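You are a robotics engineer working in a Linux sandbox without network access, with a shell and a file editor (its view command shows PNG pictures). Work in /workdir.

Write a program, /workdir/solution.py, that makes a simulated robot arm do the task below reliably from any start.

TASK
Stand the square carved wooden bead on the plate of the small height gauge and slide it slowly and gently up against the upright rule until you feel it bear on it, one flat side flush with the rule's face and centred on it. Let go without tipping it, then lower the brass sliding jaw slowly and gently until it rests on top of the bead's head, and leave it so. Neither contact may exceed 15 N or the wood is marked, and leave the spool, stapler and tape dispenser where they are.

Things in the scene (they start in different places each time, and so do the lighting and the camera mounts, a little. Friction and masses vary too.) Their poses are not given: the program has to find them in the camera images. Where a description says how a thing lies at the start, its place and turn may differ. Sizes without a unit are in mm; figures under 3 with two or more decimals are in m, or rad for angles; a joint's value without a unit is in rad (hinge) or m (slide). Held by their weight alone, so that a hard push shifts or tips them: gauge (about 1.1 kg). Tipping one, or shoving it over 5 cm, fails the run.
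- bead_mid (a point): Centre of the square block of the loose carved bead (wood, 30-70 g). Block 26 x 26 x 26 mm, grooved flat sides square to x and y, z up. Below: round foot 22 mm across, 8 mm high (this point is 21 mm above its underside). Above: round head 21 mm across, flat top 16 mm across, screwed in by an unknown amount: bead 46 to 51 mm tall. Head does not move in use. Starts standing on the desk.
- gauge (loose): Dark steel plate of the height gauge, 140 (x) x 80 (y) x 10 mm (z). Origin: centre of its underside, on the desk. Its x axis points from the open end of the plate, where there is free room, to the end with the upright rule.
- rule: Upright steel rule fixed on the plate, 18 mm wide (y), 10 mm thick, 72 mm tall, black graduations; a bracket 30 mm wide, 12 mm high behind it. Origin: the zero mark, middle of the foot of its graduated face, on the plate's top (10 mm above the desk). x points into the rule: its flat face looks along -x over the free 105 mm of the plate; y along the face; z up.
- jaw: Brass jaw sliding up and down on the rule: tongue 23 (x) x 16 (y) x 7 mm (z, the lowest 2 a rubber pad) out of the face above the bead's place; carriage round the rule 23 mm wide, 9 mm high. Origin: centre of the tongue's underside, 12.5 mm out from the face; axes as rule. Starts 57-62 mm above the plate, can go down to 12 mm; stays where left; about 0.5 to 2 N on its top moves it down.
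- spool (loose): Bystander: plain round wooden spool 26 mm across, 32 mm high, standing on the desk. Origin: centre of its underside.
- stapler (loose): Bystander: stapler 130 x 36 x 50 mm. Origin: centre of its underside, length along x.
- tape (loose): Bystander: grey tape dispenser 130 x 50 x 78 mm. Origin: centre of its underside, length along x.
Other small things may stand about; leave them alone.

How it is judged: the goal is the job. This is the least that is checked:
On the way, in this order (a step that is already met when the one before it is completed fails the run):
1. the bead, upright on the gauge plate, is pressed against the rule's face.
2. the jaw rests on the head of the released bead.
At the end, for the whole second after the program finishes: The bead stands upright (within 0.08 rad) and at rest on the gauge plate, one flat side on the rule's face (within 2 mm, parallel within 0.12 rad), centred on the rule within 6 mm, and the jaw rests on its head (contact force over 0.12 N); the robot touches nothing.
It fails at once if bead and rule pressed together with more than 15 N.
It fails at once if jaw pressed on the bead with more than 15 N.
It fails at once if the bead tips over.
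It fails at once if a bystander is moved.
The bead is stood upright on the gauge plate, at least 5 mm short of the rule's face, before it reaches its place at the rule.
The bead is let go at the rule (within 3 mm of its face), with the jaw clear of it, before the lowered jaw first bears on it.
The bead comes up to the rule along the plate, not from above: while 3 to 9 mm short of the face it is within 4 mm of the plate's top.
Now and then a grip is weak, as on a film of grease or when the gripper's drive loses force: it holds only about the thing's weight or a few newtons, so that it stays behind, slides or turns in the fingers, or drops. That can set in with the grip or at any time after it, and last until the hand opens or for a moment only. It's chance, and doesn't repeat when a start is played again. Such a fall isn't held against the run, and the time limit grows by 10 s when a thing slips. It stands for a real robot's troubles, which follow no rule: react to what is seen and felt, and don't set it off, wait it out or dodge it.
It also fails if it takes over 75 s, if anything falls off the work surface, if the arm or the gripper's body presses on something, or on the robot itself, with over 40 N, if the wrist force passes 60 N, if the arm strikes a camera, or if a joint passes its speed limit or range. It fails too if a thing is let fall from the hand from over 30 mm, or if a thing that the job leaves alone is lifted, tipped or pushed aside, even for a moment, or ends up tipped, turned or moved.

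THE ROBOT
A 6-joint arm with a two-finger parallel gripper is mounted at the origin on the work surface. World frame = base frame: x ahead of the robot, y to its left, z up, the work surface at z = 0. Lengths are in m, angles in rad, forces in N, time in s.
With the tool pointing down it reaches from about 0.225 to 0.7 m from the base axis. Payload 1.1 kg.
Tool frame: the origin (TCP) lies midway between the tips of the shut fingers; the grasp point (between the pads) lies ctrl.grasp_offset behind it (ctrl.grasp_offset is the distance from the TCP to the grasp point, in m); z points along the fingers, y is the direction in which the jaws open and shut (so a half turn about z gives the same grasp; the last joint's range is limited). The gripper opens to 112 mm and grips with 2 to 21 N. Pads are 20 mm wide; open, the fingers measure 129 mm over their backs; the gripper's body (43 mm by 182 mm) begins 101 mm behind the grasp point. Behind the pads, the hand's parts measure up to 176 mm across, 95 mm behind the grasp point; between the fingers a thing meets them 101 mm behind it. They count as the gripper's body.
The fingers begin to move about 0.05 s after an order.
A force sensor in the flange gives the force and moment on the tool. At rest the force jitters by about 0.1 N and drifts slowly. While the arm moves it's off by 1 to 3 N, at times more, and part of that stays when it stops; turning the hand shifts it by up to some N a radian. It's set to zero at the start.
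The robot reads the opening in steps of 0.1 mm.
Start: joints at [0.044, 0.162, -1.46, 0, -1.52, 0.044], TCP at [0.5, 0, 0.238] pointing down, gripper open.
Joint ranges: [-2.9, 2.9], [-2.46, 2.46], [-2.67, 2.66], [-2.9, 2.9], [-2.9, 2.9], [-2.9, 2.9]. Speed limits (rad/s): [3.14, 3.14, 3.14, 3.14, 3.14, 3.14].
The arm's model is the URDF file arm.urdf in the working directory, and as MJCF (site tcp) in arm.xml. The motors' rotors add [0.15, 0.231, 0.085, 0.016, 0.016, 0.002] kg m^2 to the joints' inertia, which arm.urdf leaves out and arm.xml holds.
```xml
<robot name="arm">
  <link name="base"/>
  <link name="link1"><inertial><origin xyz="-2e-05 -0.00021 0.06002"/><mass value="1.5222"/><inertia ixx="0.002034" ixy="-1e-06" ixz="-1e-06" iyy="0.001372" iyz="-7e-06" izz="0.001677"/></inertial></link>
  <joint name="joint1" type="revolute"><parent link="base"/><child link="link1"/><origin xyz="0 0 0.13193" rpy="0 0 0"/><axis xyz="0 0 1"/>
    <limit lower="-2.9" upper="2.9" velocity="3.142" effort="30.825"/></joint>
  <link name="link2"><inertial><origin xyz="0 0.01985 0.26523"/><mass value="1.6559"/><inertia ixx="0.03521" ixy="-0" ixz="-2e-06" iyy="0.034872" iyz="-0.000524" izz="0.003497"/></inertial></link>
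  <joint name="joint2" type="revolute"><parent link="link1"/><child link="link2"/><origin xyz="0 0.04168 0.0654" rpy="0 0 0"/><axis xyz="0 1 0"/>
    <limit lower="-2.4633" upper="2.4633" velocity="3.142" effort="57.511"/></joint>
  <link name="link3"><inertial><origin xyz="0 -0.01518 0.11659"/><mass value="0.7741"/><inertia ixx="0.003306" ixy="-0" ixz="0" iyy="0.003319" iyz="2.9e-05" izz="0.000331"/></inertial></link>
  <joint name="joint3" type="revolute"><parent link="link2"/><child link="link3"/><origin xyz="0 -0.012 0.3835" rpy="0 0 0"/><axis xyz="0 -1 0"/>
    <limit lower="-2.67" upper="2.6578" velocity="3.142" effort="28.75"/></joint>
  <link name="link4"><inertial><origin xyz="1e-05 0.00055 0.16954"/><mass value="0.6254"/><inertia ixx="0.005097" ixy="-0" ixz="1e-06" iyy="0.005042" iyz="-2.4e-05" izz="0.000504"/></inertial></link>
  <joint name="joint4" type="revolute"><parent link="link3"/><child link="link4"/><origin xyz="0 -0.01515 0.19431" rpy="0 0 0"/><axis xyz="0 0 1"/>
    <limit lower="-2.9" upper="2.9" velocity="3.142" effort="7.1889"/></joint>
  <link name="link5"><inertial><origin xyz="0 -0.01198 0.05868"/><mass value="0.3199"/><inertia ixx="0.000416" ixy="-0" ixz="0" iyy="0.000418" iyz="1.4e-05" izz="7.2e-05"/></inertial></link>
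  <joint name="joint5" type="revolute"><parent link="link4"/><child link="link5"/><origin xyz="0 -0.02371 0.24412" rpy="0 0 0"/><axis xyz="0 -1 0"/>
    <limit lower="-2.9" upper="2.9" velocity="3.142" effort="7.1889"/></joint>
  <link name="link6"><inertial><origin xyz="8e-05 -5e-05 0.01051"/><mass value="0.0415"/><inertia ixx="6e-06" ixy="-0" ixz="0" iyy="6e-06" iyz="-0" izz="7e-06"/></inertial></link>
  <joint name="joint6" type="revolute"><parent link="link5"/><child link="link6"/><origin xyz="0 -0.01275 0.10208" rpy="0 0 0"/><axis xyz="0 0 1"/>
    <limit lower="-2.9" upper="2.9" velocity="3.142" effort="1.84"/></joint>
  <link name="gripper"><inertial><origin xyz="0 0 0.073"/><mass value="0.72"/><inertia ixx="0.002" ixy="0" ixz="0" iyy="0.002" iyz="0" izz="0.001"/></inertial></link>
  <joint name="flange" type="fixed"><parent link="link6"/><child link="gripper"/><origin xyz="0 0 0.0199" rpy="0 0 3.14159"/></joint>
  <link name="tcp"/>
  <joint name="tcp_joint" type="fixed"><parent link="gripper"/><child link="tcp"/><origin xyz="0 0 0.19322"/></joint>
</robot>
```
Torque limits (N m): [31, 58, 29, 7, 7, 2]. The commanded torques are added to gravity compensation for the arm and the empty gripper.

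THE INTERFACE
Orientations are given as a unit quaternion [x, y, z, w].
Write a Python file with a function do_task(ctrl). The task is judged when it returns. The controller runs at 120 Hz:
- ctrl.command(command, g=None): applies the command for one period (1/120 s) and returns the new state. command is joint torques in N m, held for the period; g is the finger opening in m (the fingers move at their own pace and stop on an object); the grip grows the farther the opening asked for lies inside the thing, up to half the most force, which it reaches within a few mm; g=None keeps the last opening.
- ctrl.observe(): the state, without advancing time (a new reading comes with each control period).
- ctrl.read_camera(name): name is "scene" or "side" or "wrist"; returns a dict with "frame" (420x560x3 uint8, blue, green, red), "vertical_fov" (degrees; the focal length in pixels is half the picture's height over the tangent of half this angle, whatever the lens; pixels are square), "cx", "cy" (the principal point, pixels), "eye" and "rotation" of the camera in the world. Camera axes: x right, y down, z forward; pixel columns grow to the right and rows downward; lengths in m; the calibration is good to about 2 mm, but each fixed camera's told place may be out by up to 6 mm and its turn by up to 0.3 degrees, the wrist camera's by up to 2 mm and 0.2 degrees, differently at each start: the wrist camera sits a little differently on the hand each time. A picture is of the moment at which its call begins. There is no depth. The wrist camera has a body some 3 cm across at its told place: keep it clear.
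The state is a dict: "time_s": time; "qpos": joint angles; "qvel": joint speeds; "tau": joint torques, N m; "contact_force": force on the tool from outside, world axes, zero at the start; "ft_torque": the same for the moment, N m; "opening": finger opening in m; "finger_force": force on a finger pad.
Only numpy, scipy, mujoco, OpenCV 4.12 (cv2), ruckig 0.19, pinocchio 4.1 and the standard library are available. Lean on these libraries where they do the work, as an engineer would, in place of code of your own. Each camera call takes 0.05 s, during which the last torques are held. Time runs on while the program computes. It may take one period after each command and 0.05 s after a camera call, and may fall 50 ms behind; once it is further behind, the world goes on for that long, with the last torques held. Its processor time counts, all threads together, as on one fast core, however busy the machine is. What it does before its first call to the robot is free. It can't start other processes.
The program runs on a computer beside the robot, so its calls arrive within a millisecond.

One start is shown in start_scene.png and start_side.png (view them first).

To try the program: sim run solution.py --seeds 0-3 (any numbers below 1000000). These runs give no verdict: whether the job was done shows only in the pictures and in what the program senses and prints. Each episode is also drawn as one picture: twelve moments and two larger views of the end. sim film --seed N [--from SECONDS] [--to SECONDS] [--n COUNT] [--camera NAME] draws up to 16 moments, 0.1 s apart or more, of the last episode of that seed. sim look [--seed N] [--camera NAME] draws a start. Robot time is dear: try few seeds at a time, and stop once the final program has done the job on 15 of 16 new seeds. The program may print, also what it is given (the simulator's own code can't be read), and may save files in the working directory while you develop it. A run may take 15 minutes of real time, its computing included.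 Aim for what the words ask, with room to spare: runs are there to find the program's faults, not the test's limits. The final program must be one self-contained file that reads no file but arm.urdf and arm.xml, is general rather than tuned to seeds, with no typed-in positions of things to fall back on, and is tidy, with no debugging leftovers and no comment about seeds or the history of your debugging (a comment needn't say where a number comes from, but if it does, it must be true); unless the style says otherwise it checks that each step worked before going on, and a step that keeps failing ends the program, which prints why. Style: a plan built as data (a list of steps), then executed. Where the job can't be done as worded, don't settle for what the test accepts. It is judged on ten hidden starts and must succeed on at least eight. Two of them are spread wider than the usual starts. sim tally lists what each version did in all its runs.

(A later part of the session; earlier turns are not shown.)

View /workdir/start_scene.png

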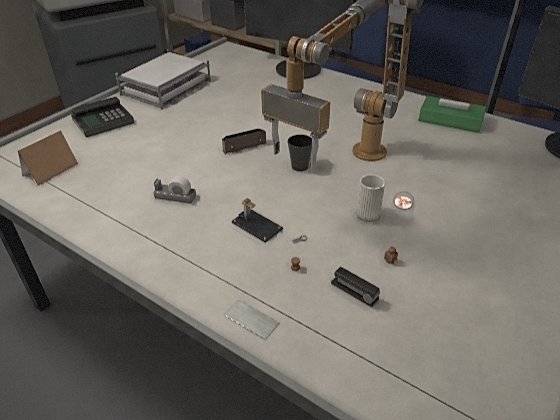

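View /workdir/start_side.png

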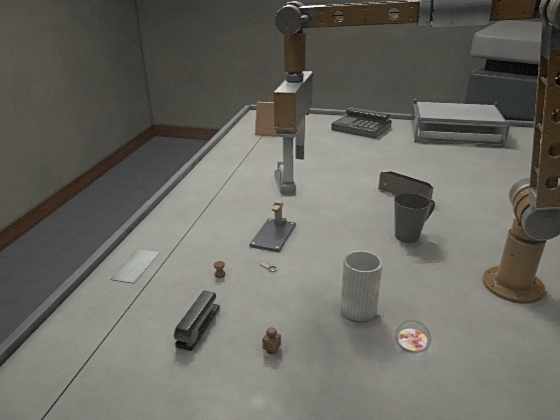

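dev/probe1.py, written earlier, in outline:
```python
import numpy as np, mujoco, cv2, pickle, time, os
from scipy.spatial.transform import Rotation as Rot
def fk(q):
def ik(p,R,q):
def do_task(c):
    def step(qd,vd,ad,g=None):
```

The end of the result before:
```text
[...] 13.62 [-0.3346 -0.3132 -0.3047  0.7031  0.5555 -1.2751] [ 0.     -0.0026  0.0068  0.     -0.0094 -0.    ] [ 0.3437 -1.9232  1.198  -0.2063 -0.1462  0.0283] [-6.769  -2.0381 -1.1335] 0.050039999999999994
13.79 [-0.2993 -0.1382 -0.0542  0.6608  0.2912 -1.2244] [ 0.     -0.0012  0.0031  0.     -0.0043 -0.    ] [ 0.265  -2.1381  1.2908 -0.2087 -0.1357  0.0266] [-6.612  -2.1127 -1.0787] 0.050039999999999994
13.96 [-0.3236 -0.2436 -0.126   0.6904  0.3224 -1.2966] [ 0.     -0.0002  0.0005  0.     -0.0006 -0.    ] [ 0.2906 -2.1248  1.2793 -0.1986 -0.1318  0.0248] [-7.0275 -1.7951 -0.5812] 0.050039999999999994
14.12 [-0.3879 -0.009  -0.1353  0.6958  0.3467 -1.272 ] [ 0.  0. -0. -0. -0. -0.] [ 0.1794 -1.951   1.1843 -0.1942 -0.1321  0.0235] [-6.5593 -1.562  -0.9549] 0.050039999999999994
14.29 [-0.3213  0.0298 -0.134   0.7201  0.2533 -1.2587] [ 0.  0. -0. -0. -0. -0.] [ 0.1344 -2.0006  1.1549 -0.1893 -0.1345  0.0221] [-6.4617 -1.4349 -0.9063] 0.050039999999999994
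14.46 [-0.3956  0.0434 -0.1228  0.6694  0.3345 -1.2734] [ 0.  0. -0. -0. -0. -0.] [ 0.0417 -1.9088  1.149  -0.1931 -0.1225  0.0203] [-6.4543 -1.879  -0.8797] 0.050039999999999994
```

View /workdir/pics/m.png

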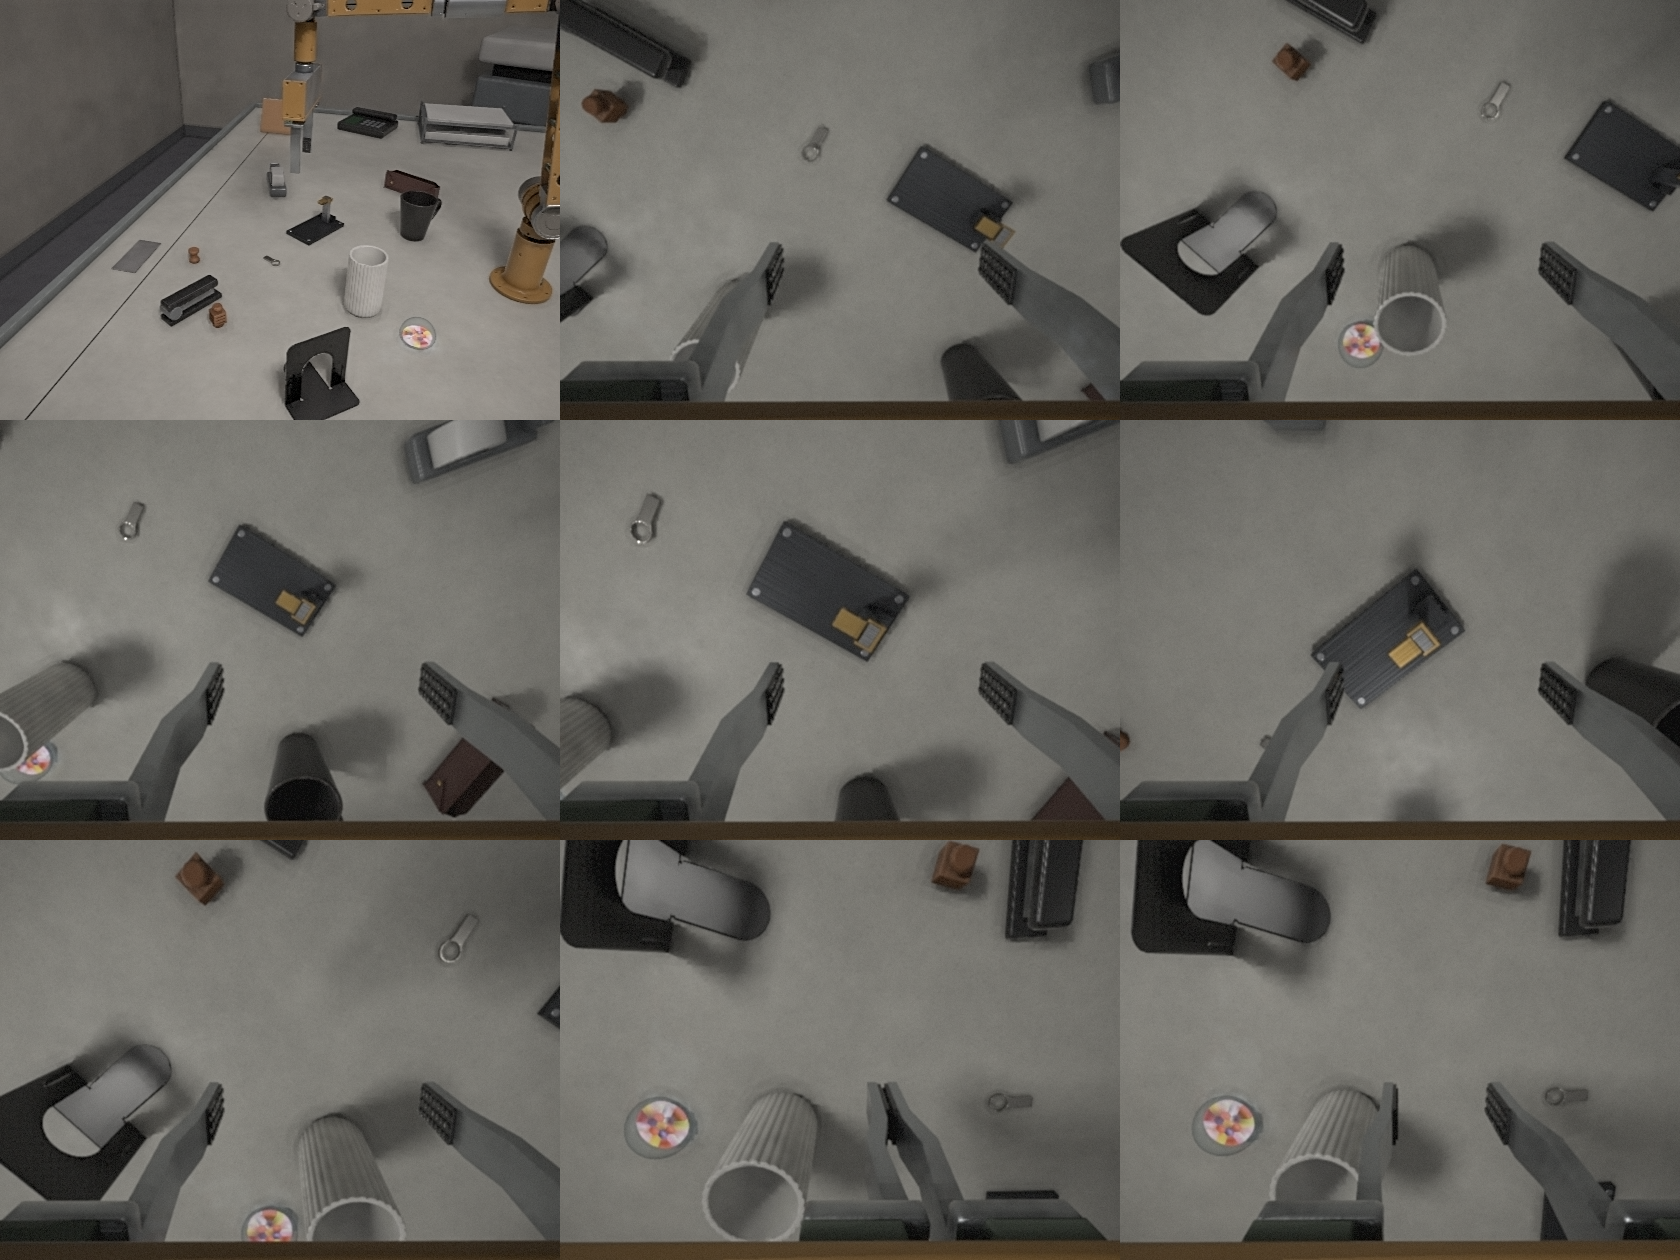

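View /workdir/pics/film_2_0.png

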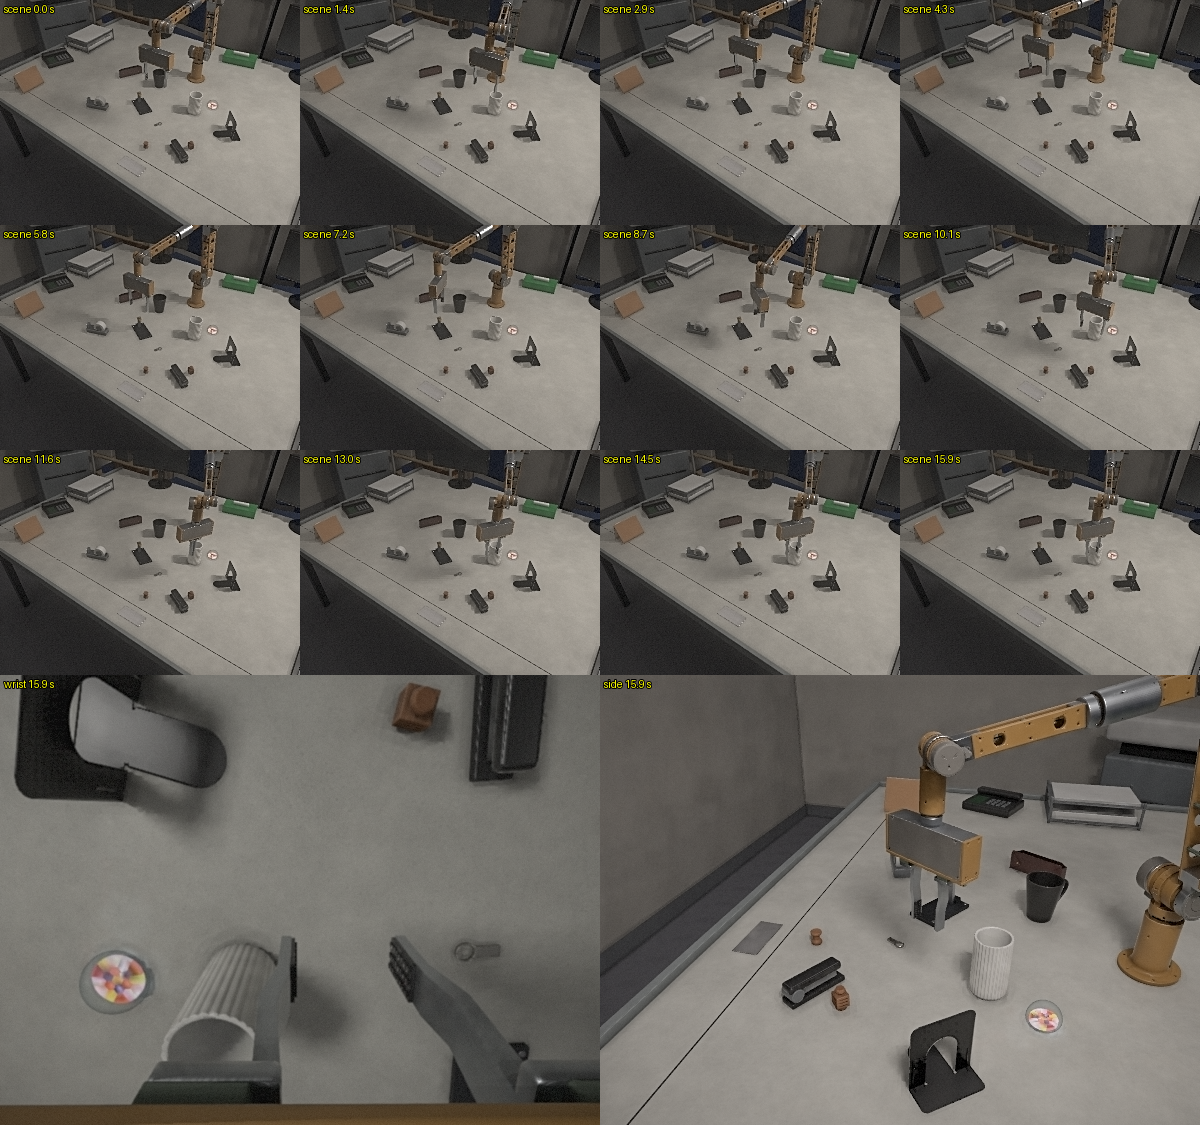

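```bash
cd /workdir; mkdir -p dev/looks; for s in $(seq 1 24); do for c in side wrist; do f=$(sim look --seed $s --camera $c | awk '{print $2}'); mv $f dev/looks/${c}_$s.png; done; done; python -c "
import cv2,numpy as np
I=[cv2.imread(f'dev/looks/side_{i}.png')[130:420,60:540] for i in range(1,25)]
cv2.imwrite('pics/m.png',np.vstack([np.hstack(I[i:i+4]) for i in range(0,24,4)]))
I=[cv2.imread(f'dev/looks/wrist_{i}.png')[:330] for i in range(1,25)]
cv2.imwrite('pics/m2.png',cv2.resize(np.vstack([np.hstack(I[i:i+4]) for i in range(0,24,4)]),None,fx=.8,fy=.8,interpolation=cv2.INTER_AREA))
"
python -c "
import sys; sys.path.insert(0,'dev')
from probe1 import *
S,L=pickle.load(open('dev/p1.pkl','rb'))
for n,k,s in S[2:]:
  p,R,_=fk(s['qpos']); print(R.T@(k['eye']-p)*1000, Rot.from_matrix(R.T@Rot.from_quat(k['rotation']).as_matrix()).as_euler('xyz',degrees=True),k['cx'],k['vertical_fov'])
print(np.diff(L[:,0]).max())
print(L[1400:1440,19:31]); print(L[1480:1600:2,43:46].T)
"
```

View /workdir/pics/m.png

View /workdir/pics/m2.png

```text
[  73.6179  -22.4958 -174.228 ] [-14.6534  -0.066   90.0146] 280.6508452665963 66.20423796597231
[  73.5951  -22.5313 -174.0534] [-14.6704  -0.0644  90.0103] 280.6508452665963 66.20423796597231
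[  73.5309  -22.7721 -174.0728] [-14.6699  -0.0676  89.8224] 280.6508452665963 66.20423796597231
[  73.592   -22.5217 -174.0445] [-14.669   -0.0796  90.0183] 280.6508452665963 66.20423796597231
[  73.6974  -22.2011 -173.9942] [-14.687   -0.0175  90.2424] 280.6508452665963 66.20423796597231
[  73.6235  -22.5088 -174.0824] [-14.6667  -0.0668  90.0149] 280.6508452665963 66.20423796597231
[  73.4452  -22.8252 -174.0755] [-14.667   -0.0711  89.7311] 280.6508452665963 66.20423796597231
[  73.6031  -22.5308 -174.0435] [-14.6714  -0.0676  90.0098] 280.6508452665963 66.20423796597231
0.05830000000000002
[[ 0.4636  0.1823 -1.6404 -0.0006 -1.3258 -0.5407 -0.0016 -0.0017 -0.0004 -0.0021 -0.0005  0.0386]
 [ 0.4637  0.1823 -1.6404 -0.0006 -1.3259 -0.5404  0.0015  0.0006 -0.0007  0.0012 -0.0006  0.0338]
 [ 0.4636  0.1823 -1.6404 -0.0006 -1.3259 -0.54   -0.0003  0.0012 -0.0004 -0.0074  0.001   0.0355]
 [ 0.4637  0.1823 -1.6404 -0.0007 -1.3258 -0.5397 -0.0002 -0.0005 -0.0009 -0.0093  0.0016  0.0326]
 [ 0.4637  0.1823 -1.6404 -0.0008 -1.3258 -0.5394  0.0006  0.0009 -0.002  -0.0114  0.0004  0.0325]
 [ 0.4636  0.1823 -1.6404 -0.0009 -1.3259 -0.5391  0.0007  0.0016  0.0008 -0.0111  0.0009  0.0315]
 [ 0.4636  0.1823 -1.6404 -0.001  -1.3259 -0.5388  0.001   0.0008 -0.0003 -0.0097 -0.001   0.0289]
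 [ 0.4636  0.1823 -1.6404 -0.0011 -1.3259 -0.5385 -0.0002 -0.0002  0.0006 -0.0088 -0.001   0.0283]
 [ 0.4636  0.1823 -1.6404 -0.0012 -1.3258 -0.5383  0.0006 -0.0001  0.0007 -0.0117  0.0004  0.0261]
 [ 0.4636  0.1823 -1.6404 -0.0013 -1.3258 -0.538  -0.0002 -0.0002  0.0003 -0.01   -0.0005  0.0262]
 [ 0.4636  0.1823 -1.6404 -0.0013 -1.3258 -0.5377 -0.0003  0.0003 -0.0008 -0.0089 -0.0011  0.0258]
 [ 0.4636  0.1823 -1.6404 -0.0015 -1.3259 -0.5376 -0.0002 -0.0003  0.0009 -0.0078 -0.0005  0.0241]
 [ 0.4637  0.1823 -1.6404 -0.0016 -1.3258 -0.5374  0.0004 -0.0006 -0.0002 -0.0072  0.0018  0.0222]
 [ 0.4637  0.1823 -1.6404 -0.0016 -1.3258 -0.5372  0.0007  0.0003  0.0001 -0.006  -0.001   0.0195]
 [ 0.4637  0.1823 -1.6404 -0.0016 -1.3258 -0.537  -0.0007  0.0001 -0.0005 -0.0058  0.0002  0.0214]
 [ 0.4637  0.1823 -1.6404 -0.0017 -1.3259 -0.5367 -0.0001 -0.0008  0.0008 -0.0065 -0.002   0.0173]
 [ 0.4636  0.1824 -1.6404 -0.0017 -1.3258 -0.5366  0.0003  0.0003 -0.0008 -0.0039 -0.0028  0.0177]
 [ 0.4637  0.1823 -1.6404 -0.0018 -1.3258 -0.5364 -0.     -0.0001  0.0009 -0.0027  0.0013  0.0177]
 [ 0.4637  0.1823 -1.6404 -0.0018 -1.3258 -0.5363 -0.0007 -0.002  -0.0001 -0.0048 -0.0009  0.0156]
 [ 0.4636  0.1823 -1.6404 -0.0018 -1.3259 -0.5361  0.0003  0.0006 -0.001  -0.0032  0.0003  0.0161]
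 [ 0.4637  0.1823 -1.6404 -0.0018 -1.3259 -0.536   0.0002 -0.0001  0.006  -0.0042  0.0007  0.0144]
 [ 0.4636  0.1823 -1.6404 -0.0019 -1.3259 -0.5359  0.0016 -0.0009 -0.0003 -0.002  -0.0058  0.0138]
 [ 0.4637  0.1823 -1.6403 -0.0019 -1.3259 -0.5358  0.0007 -0.0007  0.0059 -0.0009 -0.0041  0.0112]
 [ 0.4636  0.1824 -1.6403 -0.0019 -1.326  -0.5356  0.0002 -0.0007  0.0023 -0.0011 -0.0053  0.0117]
 [ 0.4636  0.1824 -1.6402 -0.0019 -1.326  -0.5355 -0.0009 -0.001   0.0061 -0.0008 -0.0054  0.0099]
 [ 0.4636  0.1823 -1.6402 -0.0019 -1.3261 -0.5354  0.0029 -0.0008  0.0052  0.0001 -0.0087  0.0103]
 [ 0.4636  0.1823 -1.6401 -0.0019 -1.3261 -0.5354  0.0007 -0.001   0.0075 -0.0003 -0.0074  0.0084]
 [ 0.4636  0.1823 -1.6401 -0.0019 -1.3263 -0.5352 -0.0003  0.0005  0.0072 -0.0013 -0.0093  0.0073]
 [ 0.4636  0.1823 -1.64   -0.0019 -1.3263 -0.5352  0.0006 -0.0004  0.0074 -0.0001 -0.0094  0.008 ]
 [ 0.4637  0.1823 -1.6399 -0.0019 -1.3264 -0.5351 -0.0015 -0.0003  0.0083 -0.0008 -0.0099  0.0079]
 [ 0.4636  0.1823 -1.6399 -0.0019 -1.3265 -0.535   0.0003 -0.0007  0.008  -0.001  -0.0094  0.0075]
 [ 0.4636  0.1824 -1.6398 -0.0019 -1.3266 -0.535  -0.0007 -0.0001  0.0088  0.     -0.01    0.0052]
 [ 0.4637  0.1823 -1.6397 -0.0019 -1.3267 -0.5349  0.0006  0.0013  0.0074  0.0012 -0.0114  0.0033]
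 [ 0.4636  0.1823 -1.6397 -0.0019 -1.3268 -0.5349 -0.0009  0.0006  0.009   0.0004 -0.0091  0.0032]
 [ 0.4636  0.1823 -1.6396 -0.0018 -1.3268 -0.5349 -0.0003  0.      0.0077  0.0007 -0.011   0.0043]
 [ 0.4636  0.1823 -1.6396 -0.0019 -1.3269 -0.5348 -0.0018  0.0011  0.0082  0.0005 -0.0119  0.0019]
 [ 0.4637  0.1823 -1.6395 -0.0018 -1.3271 -0.5348 -0.0002 -0.0021  0.0089 -0.0007 -0.0111  0.0025]
 [ 0.4637  0.1823 -1.6394 -0.0019 -1.3272 -0.5347  0.0005 -0.0003  0.0074 -0.0013 -0.0103  0.0036]
 [ 0.4636  0.1823 -1.6393 -0.0019 -1.3273 -0.5347  0.0004  0.0003  0.0084  0.0016 -0.0098  0.0013]
 [ 0.4637  0.1823 -1.6393 -0.0019 -1.3273 -0.5347 -0.0006  0.0013  0.008   0.0012 -0.0106  0.0021]]
[[-5.9732 -5.7471 -5.8099 -6.0416 -6.0849 -6.1743 -6.1731 -6.0723 -6.0102 -6.0416 -5.8412 -5.7361 -5.9919 -5.6567 -5.8751 -5.8072 -5.7992 -5.5273 -5.8334
  -5.8632 -6.0916 -5.8422 -5.9255 -6.1633 -5.9507 -5.9705 -6.3106 -6.3269 -6.3158 -6.4836 -6.3919 -6.3424 -6.5837 -6.7477 -6.6207 -6.5587 -6.3936 -6.8245
  -6.8409 -7.2599 -7.095  -7.262  -7.3714 -7.0109 -6.9832 -7.0385 -7.0018 -6.7225 -6.6262 -6.6113 -6.769  -6.6877 -6.5195 -6.5913 -6.3995 -6.6164 -6.8787
  -6.3447 -6.4027 -6.4356]
 [-1.1868 -0.9857 -1.5041 -1.6013 -1.7483 -1.588  -1.9107 -1.9748 -2.0983 -2.0653 -2.1246 -2.1482 -2.3492 -2.3348 -2.4669 -2.0979 -1.9677 -1.8004 -1.6467
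  -1.5961 -1.8993 -2.1952 -1.9187 -1.7314 -1.6141 -2.094  -2.2488 -1.9956 -1.995  -2.176  -2.3048 -2.3143 -2.5397 -2.0717 -2.0798 -1.8359 -2.0963 -1.9457
  -1.5331 -1.3827 -1.5407 -1.7481 -1.5418 -1.448  -1.5319 -1.3989 -1.708  -1.8637 -1.7674 -1.6417 -2.0381 -2.2277 -2.1903 -1.8718 -1.7345 -2.1481 -2.0897
  -2.034  -1.9838 -1.9818]
 [-0.9036 -0.8276 -0.8976 -0.6019 -0.9343 -0.6912 -0.7708 -0.8903 -0.8828 -0.7792 -0.4524 -0.6598 -0.5745 -0.6255 -0.8193 -0.5171 -0.7549 -0.8485 -0.7418
  -0.845  -0.433  -0.6461 -0.6386 -0.6984 -0.7075 -0.776  -0.8233 -1.0328 -1.1058 -1.5225 -1.2264 -1.1282 -1.0012 -0.7775 -0.9164 -1.0529 -0.7768 -0.9322
  -0.6724 -0.8385 -0.7194 -0.8326 -0.9547 -0.8338 -0.7099 -0.8888 -0.883  -1.14   -1.0744 -0.8711 -1.1335 -1.2905 -1.0096 -0.9728 -0.8057 -0.9615 -1.0735
  -1.0087 -1.162  -0.9573]]
```

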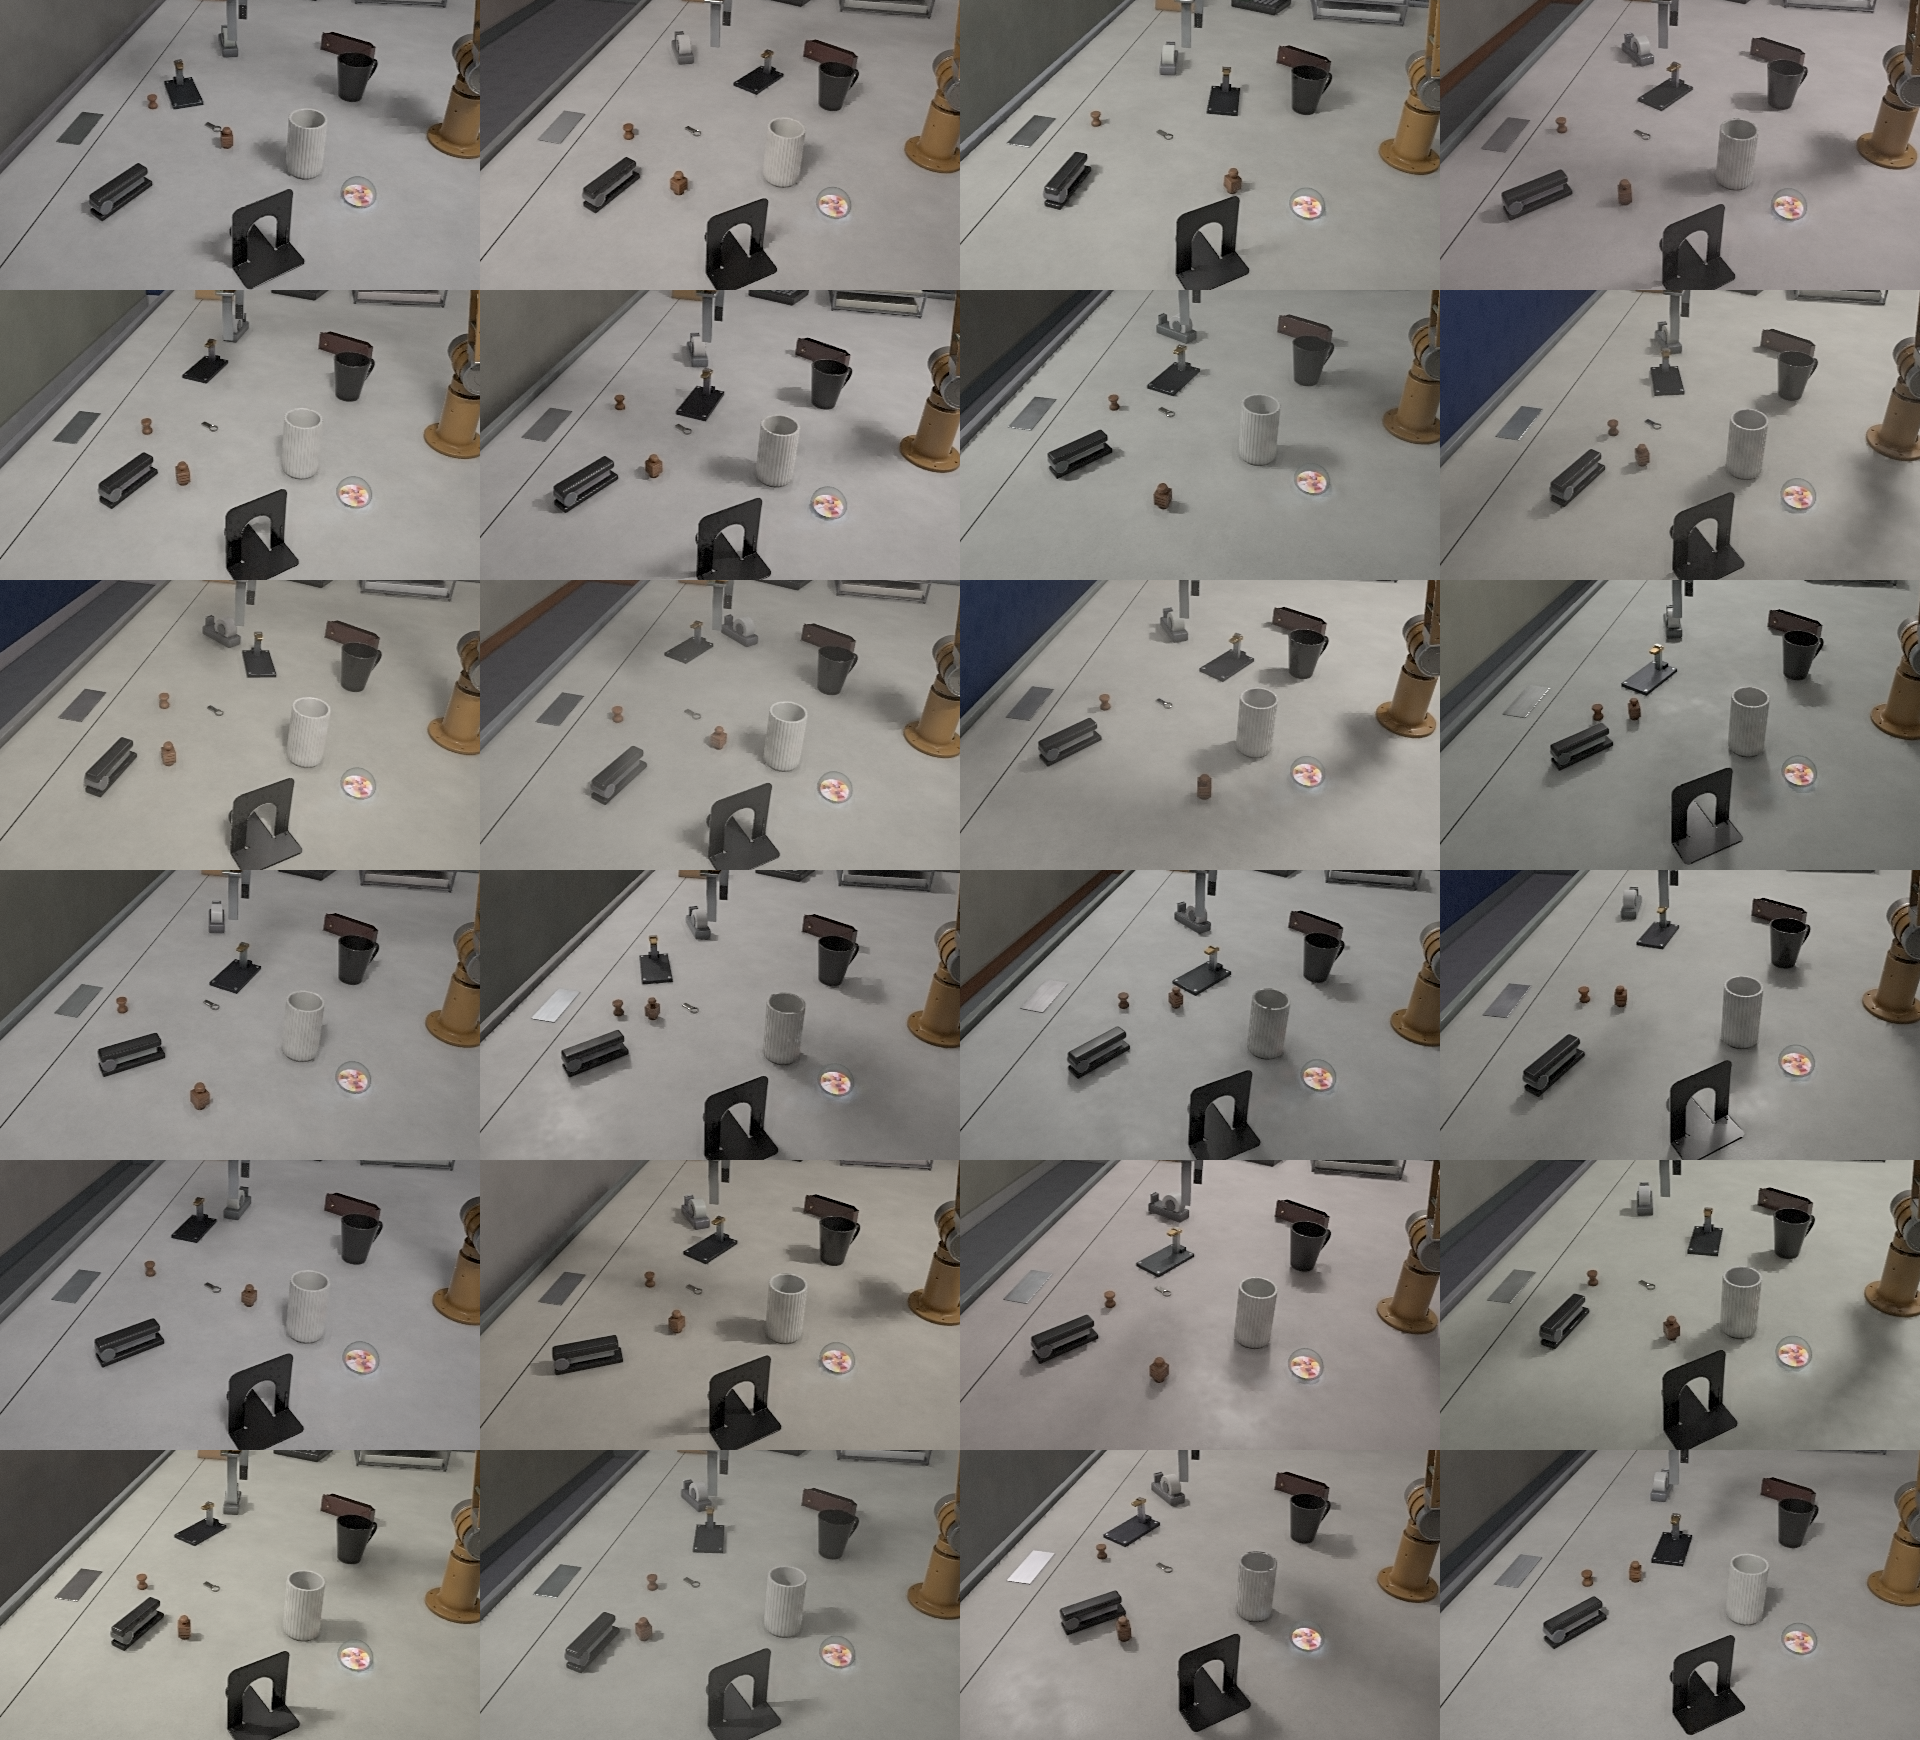

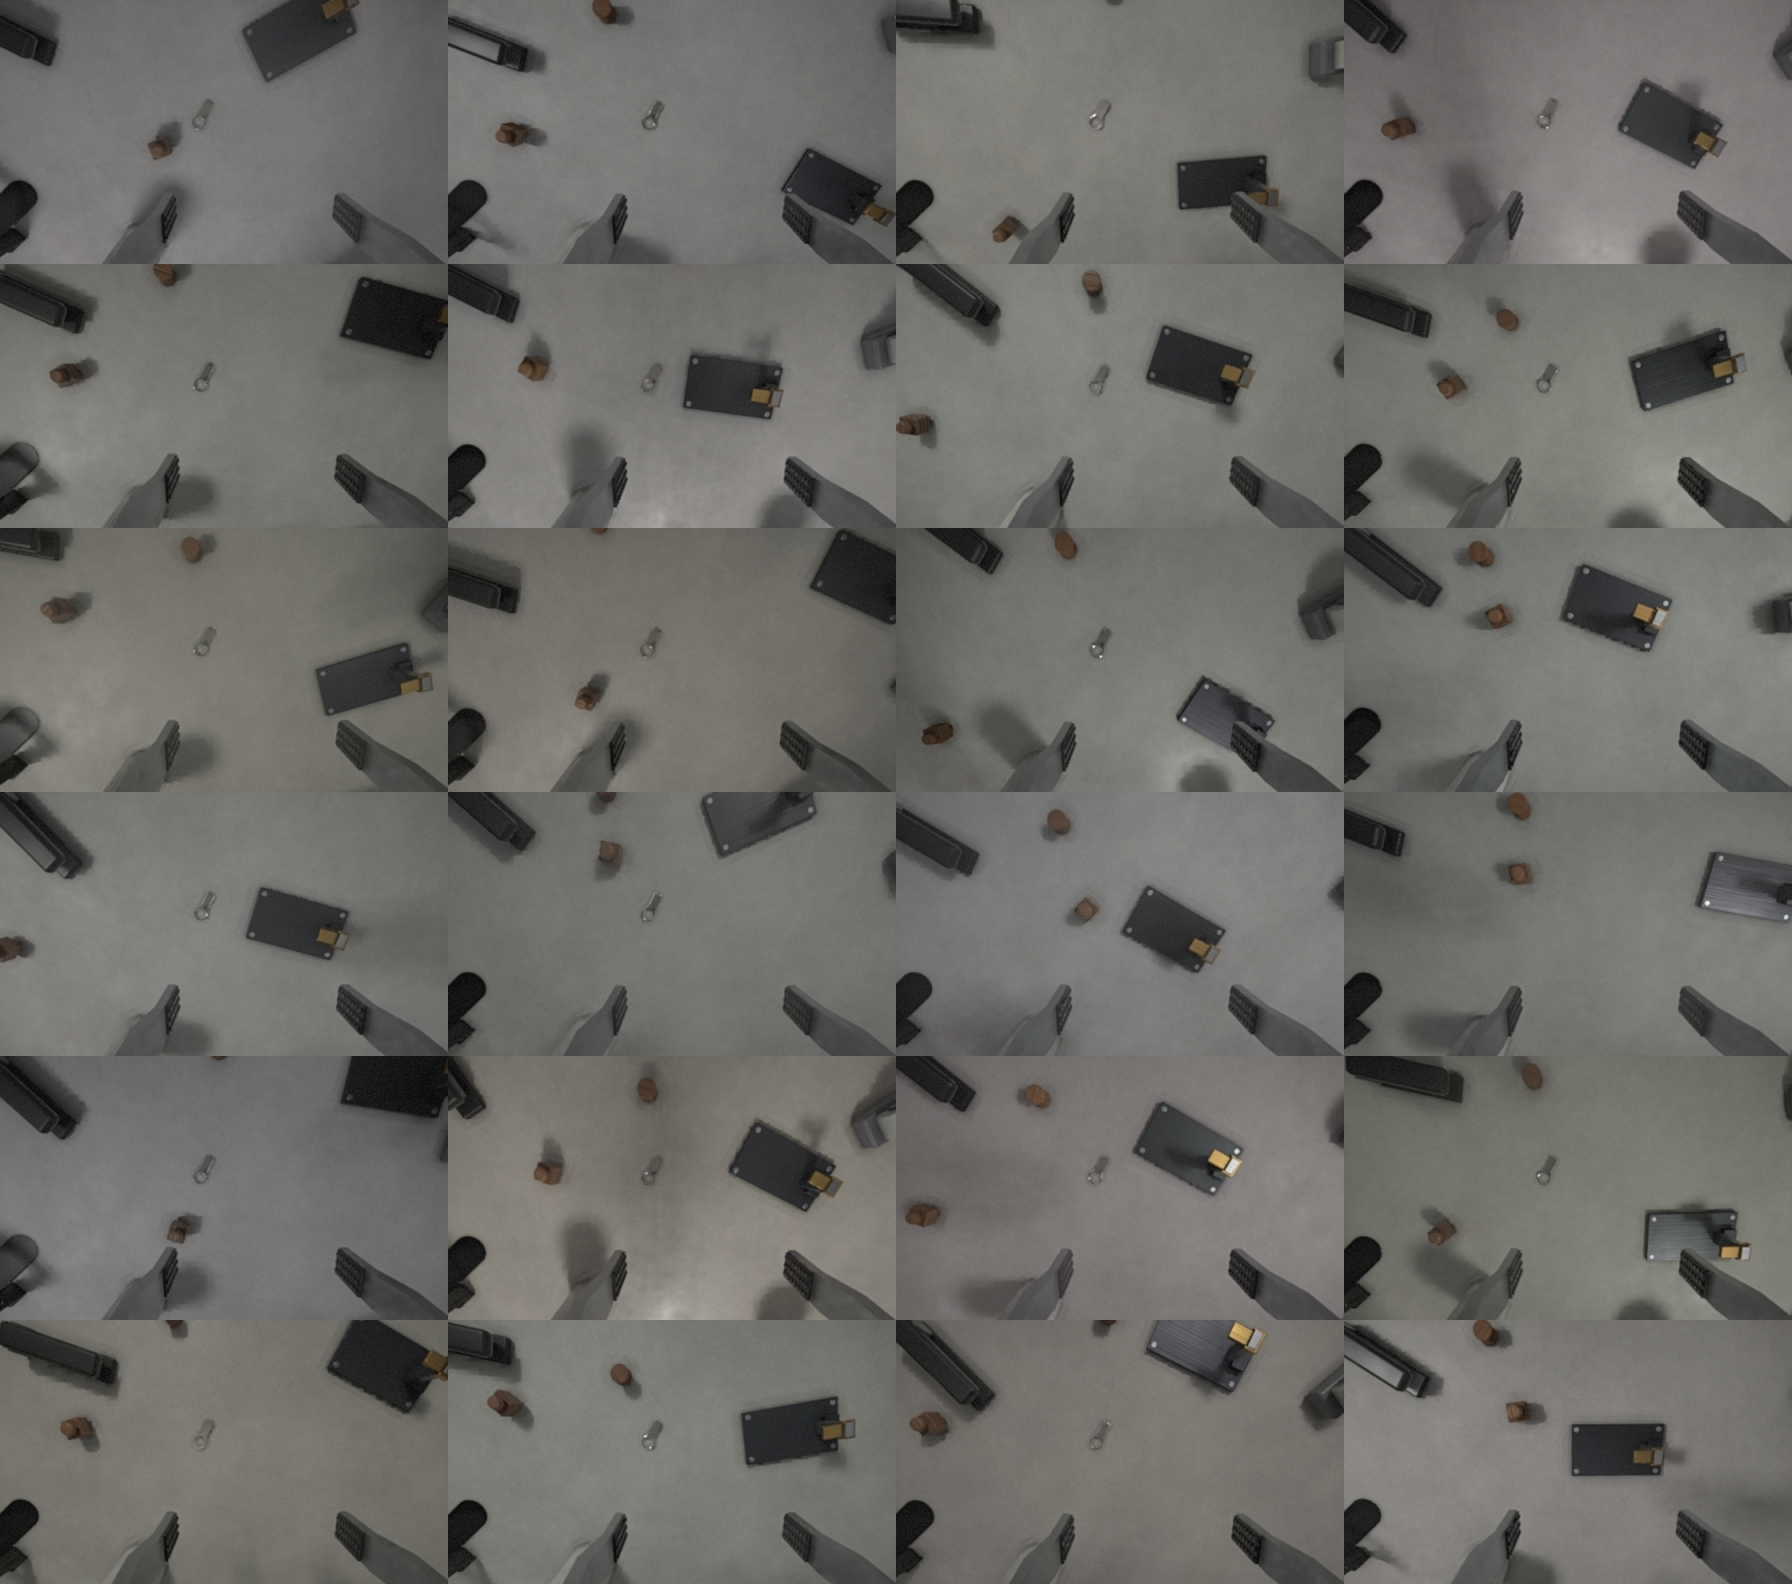

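```bash
cd /workdir; cat > dev/ident.py <<'E'
import sys; sys.path.insert(0,'dev')
from probe1 import *
S,L=pickle.load(open('dev/p1.pkl','rb'))
t=L[:,0];q=L[:,19:25];v=L[:,25:31];tau=L[:,31:37];tm=L[:,37:43]
G=[];Tm=[]
a=np.gradient(v,t,axis=0)
from scipy.ndimage import uniform_filter1d as U
a=U(a,5,axis=0)
for i in range(len(t)):
    d.qpos[:]=q[i];d.qvel[:]=0;d.qacc[:]=0;r=np.zeros(6);mujoco.mj_forward(m,d);g=d.qfrc_bias.copy();G.append(g)
    d.qvel[:]=v[i];d.qacc[:]=a[i];mujoco.mj_inverse(m,d);Tm.append(d.qfrc_inverse-g)
G=np.array(G);Tm=np.array(Tm)
for k in range(4): print('lag',k,np.std((tm-G)[4:]-tau[4-k:len(t)-k],axis=0))
print(np.mean(tm-G-tau,axis=0))
for j in range(6):
    k=np.abs(v[:,j])>.008
    A=np.c_[np.sign(v[k,j]),v[k,j],np.ones(k.sum())];y=(U(tau,5,axis=0)-Tm)[k,j]
    x=np.linalg.lstsq(A,y,rcond=None)[0];print(j,x,np.std(y-A@x),k.sum(),G[:,j].mean())
    for lo,hi in [(.003,.008),(.008,.02),(.02,.05),(.05,.15),(.15,.4),(.4,2)]:
        print('   ',lo,[np.round(np.mean((U(tau,5,axis=0)-Tm)[(s*v[:,j]>lo)&(s*v[:,j]<hi),j]),3) for s in(1,-1)],end='')
    print()
E
python dev/ident.py 2>/dev/null | sed 's/np.float64//g'
```

```text
lag 0 [0.2417 0.0683 0.0561 0.011  0.0351 0.0755]
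lag 1 [0.2613 0.1034 0.0757 0.0188 0.0357 0.0756]
lag 2 [0.2818 0.1115 0.0754 0.0248 0.0359 0.0756]
lag 3 [0.3011 0.1384 0.092  0.0302 0.0366 0.0757]
[-0.024  -0.0123  0.0194 -0.0008 -0.0037  0.0063]
0 [ 0.5908  0.8559 -0.0041] 0.17854422294032726 558 0.0
    0.003 [(0.547), (-0.553)]    0.008 [(0.555), (-0.569)]    0.02 [(0.512), (-0.657)]    0.05 [(0.735), (-0.683)]    0.15 [(0.838), (-0.854)]    0.4 [(1.043), (-1.149)]
1 [ 1.9933  1.318  -0.0033] 0.07016256569722039 435 -9.557772360711478
    0.003 [(2.026), (-1.991)]    0.008 [(2.023), (-2.015)]    0.02 [(2.035), (-2.034)]    0.05 [(2.058), (-2.116)]    0.15 [(nan), (nan)]    0.4 [(nan), (nan)]
2 [ 1.2614  0.6657 -0.0098] 0.02284958047800945 482 7.587305388651899
    0.003 [(1.26), (-1.26)]    0.008 [(1.262), (-1.275)]    0.02 [(1.275), (-1.299)]    0.05 [(1.292), (-1.333)]    0.15 [(nan), (-1.416)]    0.4 [(nan), (nan)]
3 [ 0.2244 -0.6744  0.0056] 0.04635946551110099 180 -0.3684637422782345
    0.003 [(0.187), (-0.221)]    0.008 [(0.219), (-0.212)]    0.02 [(0.207), (-0.198)]    0.05 [(0.246), (nan)]    0.15 [(nan), (nan)]    0.4 [(nan), (nan)]
4 [ 0.1362  0.6166 -0.0012] 0.004825169853324011 449 -0.009010892948807605
    0.003 [(0.141), (-0.14)]    0.008 [(0.144), (-0.145)]    0.02 [(0.153), (-0.156)]    0.05 [(0.197), (-0.17)]    0.15 [(0.287), (nan)]    0.4 [(nan), (nan)]
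5 [ 0.0374  0.1789 -0.0001] 0.0035261924689315013 991 2.1761670400110286e-07
    0.003 [(0.039), (-0.039)]    0.008 [(0.04), (-0.041)]    0.02 [(0.044), (-0.045)]    0.05 [(0.055), (-0.054)]    0.15 [(0.087), (-0.088)]    0.4 [(0.189), (-0.187)]
```

```bash
cd /workdir; cat > dev/arm_part.py <<'E'
# ---------------------------------------------------------------- arm control

class Arm:
    """Computed-torque control of the downward-pointing tool. A pose is (x, y, z, yaw)."""

    DRY_FRICTION = 0.9 * np.array([0.55, 2.0, 1.26, 0.21, 0.136, 0.038])
    VISCOUS_FRICTION = np.array([0.85, 1.2, 0.67, 0.55, 0.55, 0.18])
    BANDWIDTH = np.array([36.0, 36.0, 36.0, 36.0, 36.0, 55.0])
    TORQUE_LIMIT = np.array([30.0, 45.0, 20.0, 6.0, 6.0, 1.8])

    def __init__(self, ctrl):
        self.ctrl = ctrl
        self.model = mujoco.MjModel.from_xml_path("arm.xml")
        self.data = mujoco.MjData(self.model)
        self.state = ctrl.observe()
        self.opening_goal = None
        self.forces = deque([np.zeros(3)], maxlen=30)
        self.velocity = np.zeros(4)
        self.integral = np.zeros(6)
        self.q_goal = np.array(self.state["qpos"])
        self.goal = self.pose()

    def kinematics(self, q):
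        """TCP position, TCP rotation and Jacobian at the joint angles q."""
        self.data.qpos[:] = q
        mujoco.mj_kinematics(self.model, self.data)
        mujoco.mj_comPos(self.model, self.data)
        jacobian = np.zeros((6, 6))
        mujoco.mj_jacSite(self.model, self.data, jacobian[:3], jacobian[3:], 0)
        return self.data.site_xpos[0].copy(), self.data.site_xmat[0].reshape(3, 3).copy(), jacobian

    def pose(self):
        """The measured pose; the yaw is unwrapped to agree with the last joint."""
        q = self.state["qpos"]
        position, rotation, _ = self.kinematics(q)
        rough = q[0] - q[5]
        return np.r_[position, rough + wrap(np.arctan2(rotation[1, 0], rotation[0, 0]) - rough)]

    def force(self, samples=6):
        return np.mean(list(self.forces)[-samples:], axis=0)

    def send(self, torque):
        self.state = self.ctrl.command(np.clip(torque, -self.TORQUE_LIMIT, self.TORQUE_LIMIT), self.opening_goal)
        self.forces.append(np.array(self.state["contact_force"]))

    def track(self, pose, velocity=np.zeros(4), acceleration=np.zeros(4)):
        """One control period towards the given pose."""
        self.goal, self.velocity = np.array(pose), np.array(velocity)
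        wanted = yaw_matrix(pose[3]) @ TOOL_DOWN
        for _ in range(2):
            position, rotation, jacobian = self.kinematics(self.q_goal)
            turn = 0.5 * np.cross(rotation.T, wanted.T).sum(axis=0)
            self.q_goal += np.linalg.solve(jacobian, np.r_[pose[:3] - position, turn])
        twists = np.zeros((6, 2))
        twists[[0, 1, 2, 5]] = np.c_[velocity, acceleration]
        v_goal, a_goal = np.linalg.solve(jacobian, twists).T
        error = self.q_goal - self.state["qpos"]
        w = self.BANDWIDTH
        self.integral = np.clip(self.integral + 6.0 * error * DT, -0.003, 0.003)
        acc = a_goal + w * w * (error + self.integral) + 1.7 * w * (v_goal - self.state["qvel"])
        mujoco.mj_crb(self.model, self.data)
        inertial = np.zeros(6)
        mujoco.mj_mulM(self.model, self.data, inertial, acc)
        friction = self.DRY_FRICTION * np.tanh((v_goal + 5.0 * error) / 0.003) + self.VISCOUS_FRICTION * v_goal
        self.send(inertial + friction)

    def wait(self, seconds):
        for _ in range(round(seconds / DT)):
            self.track(self.goal)

    def rest(self):
        """Leave the arm on gravity compensation; its dry friction holds it while the program computes."""
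        self.integral[:] = 0.0
        self.send(np.zeros(6))

    def move(self, pose, speed=0.4, stop=None):
        """Move on a straight line. Returns True if stop() ended the move early."""
        inp, out, planner = InputParameter(4), OutputParameter(4), Ruckig(4, DT)
        inp.current_position, inp.target_position = list(self.goal), list(pose)
        inp.synchronization = Synchronization.Phase
        acceleration = np.clip(4.0 * speed, 0.2, 1.5)
        inp.max_velocity = [speed] * 3 + [1.6]
        inp.max_acceleration = [acceleration] * 3 + [6.0]
        inp.max_jerk = [8.0 * acceleration] * 3 + [40.0]
        stopped, result = False, Result.Working
        while result == Result.Working:
            result = planner.update(inp, out)
            out.pass_to_input(inp)
            self.track(np.array(out.new_position), out.new_velocity, out.new_acceleration)
            if stop and not stopped and stop():
                stopped, result = True, Result.Working
                inp.control_interface = ControlInterface.Velocity
                inp.synchronization = Synchronization.No
                inp.max_acceleration, inp.max_jerk = [2.0] * 3 + [10.0], [60.0] * 3 + [200.0]
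        return stopped

    def picture(self, camera="wrist"):
        self.wait(0.1)
        self.rest()
        return self.ctrl.read_camera(camera)
E
cat > dev/head.py <<'E'
from collections import deque
import cv2, mujoco, numpy as np, pickle, time
from ruckig import ControlInterface, InputParameter, OutputParameter, Result, Ruckig, Synchronization
DT=1/120
TOOL_DOWN=np.diag([1.,-1,-1])
def wrap(a,period=2*np.pi): return (a+period/2)%period-period/2
def yaw_matrix(a):
    c,s=np.cos(a),np.sin(a); return np.array([[c,-s,0],[s,c,0],[0,0,1.]])
E
cat dev/head.py dev/arm_part.py > dev/armlib.py
cat > dev/local.py <<'E'
import sys; sys.path.insert(0,'dev')
from armlib import *
np.set_printoptions(precision=3,suppress=True)
class C:
    def __init__(s,k,lag):
        s.m=mujoco.MjModel.from_xml_path('arm.xml');s.m.opt.timestep=DT/8;s.m.opt.gravity[:]=0;s.m.opt.integrator=3
        s.m.dof_frictionloss[:]=k*np.array([0.55, 2.0, 1.26, 0.21, 0.136, 0.038]);s.m.dof_damping[:]=[0.85, 1.2, 0.67, 0.55, 0.55, 0.18]
        s.m.dof_solimp[:,:2]=.999;s.m.dof_solref[:,0]=.004
        s.d=mujoco.MjData(s.m);s.d.qpos[:]=[0.044, 0.162, -1.46, 0, -1.52, 0.044];s.b=deque([np.zeros(6)]*lag)
    def observe(s): return dict(qpos=s.d.qpos+np.random.randn(6)*3e-5,qvel=s.d.qvel+np.random.randn(6)*1e-3,contact_force=np.zeros(3),time_s=s.d.time)
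    def command(s,t,g):
        for i in range(8):
            s.b.append(t);s.d.qfrc_applied[:]=s.b.popleft();mujoco.mj_step(s.m,s.d)
        return s.observe()
for k,lag in [(1,0),(.7,0),(1.3,0),(1,8),(.7,8)]:
    c=C(k,lag);a=Arm(c);print(k,lag)
    for p,v in [([.53,.2,.3,0],.4),([.4,-.2,.3,0],.4),([.5,-.1,.03,1.5],.3),([.5,-.1,.02,1.5],.005),([.51,-.12,.02,1.5],.005)]:
        E=[];t0=c.d.time
        a.move(np.array(p),v,lambda:E.append(a.pose()-a.goal) and False);t=c.d.time-t0;a.wait(.15);V=[]
        e=a.pose()-a.goal
        for i in range(60):a.wait(DT);V.append(c.d.qvel.copy())
        print('  ',round(t,2),np.abs(E).max(0)*1e3,e*1e3,np.abs(V).max())
E
python dev/local.py
```

```text
1 0
   0.89 [0.552 3.368 1.038 0.437] [-0.036 -0.055 -0.08   0.066] 1.1678497078927113e-05
   1.4 [1.234 3.374 0.243 0.785] [ 0.013  0.04  -0.048  0.033] 8.033207917085271e-06
   1.36 [ 0.943  0.924  2.433 13.532] [ 0.022  0.009  0.091 -0.105] 1.3459186475422866e-05
   2.12 [0.082 0.05  0.14  0.222] [ 0.015 -0.013  0.077 -0.086] 1.8933188631230376e-05
   4.12 [0.358 0.179 0.336 1.351] [-0.017  0.006  0.023 -0.101] 1.2580416510216479e-05
0.7 0
   0.89 [0.559 3.397 1.086 0.485] [ 0.019 -0.045  0.052 -0.004] 0.001771375638397394
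   1.4 [1.183 3.37  0.334 0.939] [ 0.029 -0.006  0.037 -0.023] 0.0022413500402842616
   1.36 [ 0.958  0.905  2.442 13.53 ] [-0.013  0.022  0.011 -0.028] 9.171014276345067e-06
   2.12 [0.086 0.052 0.118 0.222] [ 0.062 -0.001  0.104 -0.029] 1.2283043472072336e-05
   4.12 [0.105 0.138 0.094 1.04 ] [-0.042  0.014  0.015 -0.118] 4.757435616383021e-06
1.3 0
   0.89 [0.722 3.389 1.019 1.035] [ 0.136  0.062 -0.016  0.13 ] 1.908172256916849e-05
   1.4 [1.535 3.359 0.526 2.257] [ 0.032 -0.018 -0.11  -0.113] 0.0034753744209974494
   1.36 [ 0.931  0.942  2.427 13.52 ] [-0.071  0.013  0.009 -0.14 ] 0.0009612206134296263
   2.12 [0.257 0.062 0.126 0.209] [-0.029  0.005  0.046 -0.068] 0.000693598093839021
   4.12 [0.626 0.406 0.475 1.423] [ 0.126  0.    -0.047 -0.026] 1.5632763648171806e-05
1 8
   0.89 [0.562 3.463 1.079 0.679] [-0.052 -0.081 -0.012  0.244] 0.001435480708932198
   1.4 [1.274 3.375 0.298 1.17 ] [ 0.081  0.06  -0.002 -0.171] 0.002577906087155513
   1.36 [ 0.969  0.912  2.463 14.042] [-0.013  0.016  0.097 -0.495] 0.003186100329676703
   2.12 [0.118 0.074 0.227 0.441] [0.018 0.03  0.039 0.051] 2.1637941762099463e-05
   4.12 [0.278 0.171 0.349 1.687] [0.021 0.016 0.041 0.016] 6.979559901987976e-06
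0.7 8
   0.89 [0.533 3.447 1.094 0.591] [ 0.001 -0.131  0.007  0.107] 0.0023007007283278626
   1.4 [1.17  3.399 0.249 0.701] [ 0.016  0.092 -0.013 -0.21 ] 0.002723238938814226
   1.36 [ 0.985  0.916  2.505 14.045] [-0.038 -0.024  0.093 -0.593] 0.005139204393383745
   2.12 [0.133 0.059 0.282 0.403] [0.009 0.006 0.035 0.032] 0.00018765030842790638
   4.12 [0.172 0.1   0.101 1.599] [-0.058  0.012 -0.065 -0.097] 4.696436439377788e-06
```

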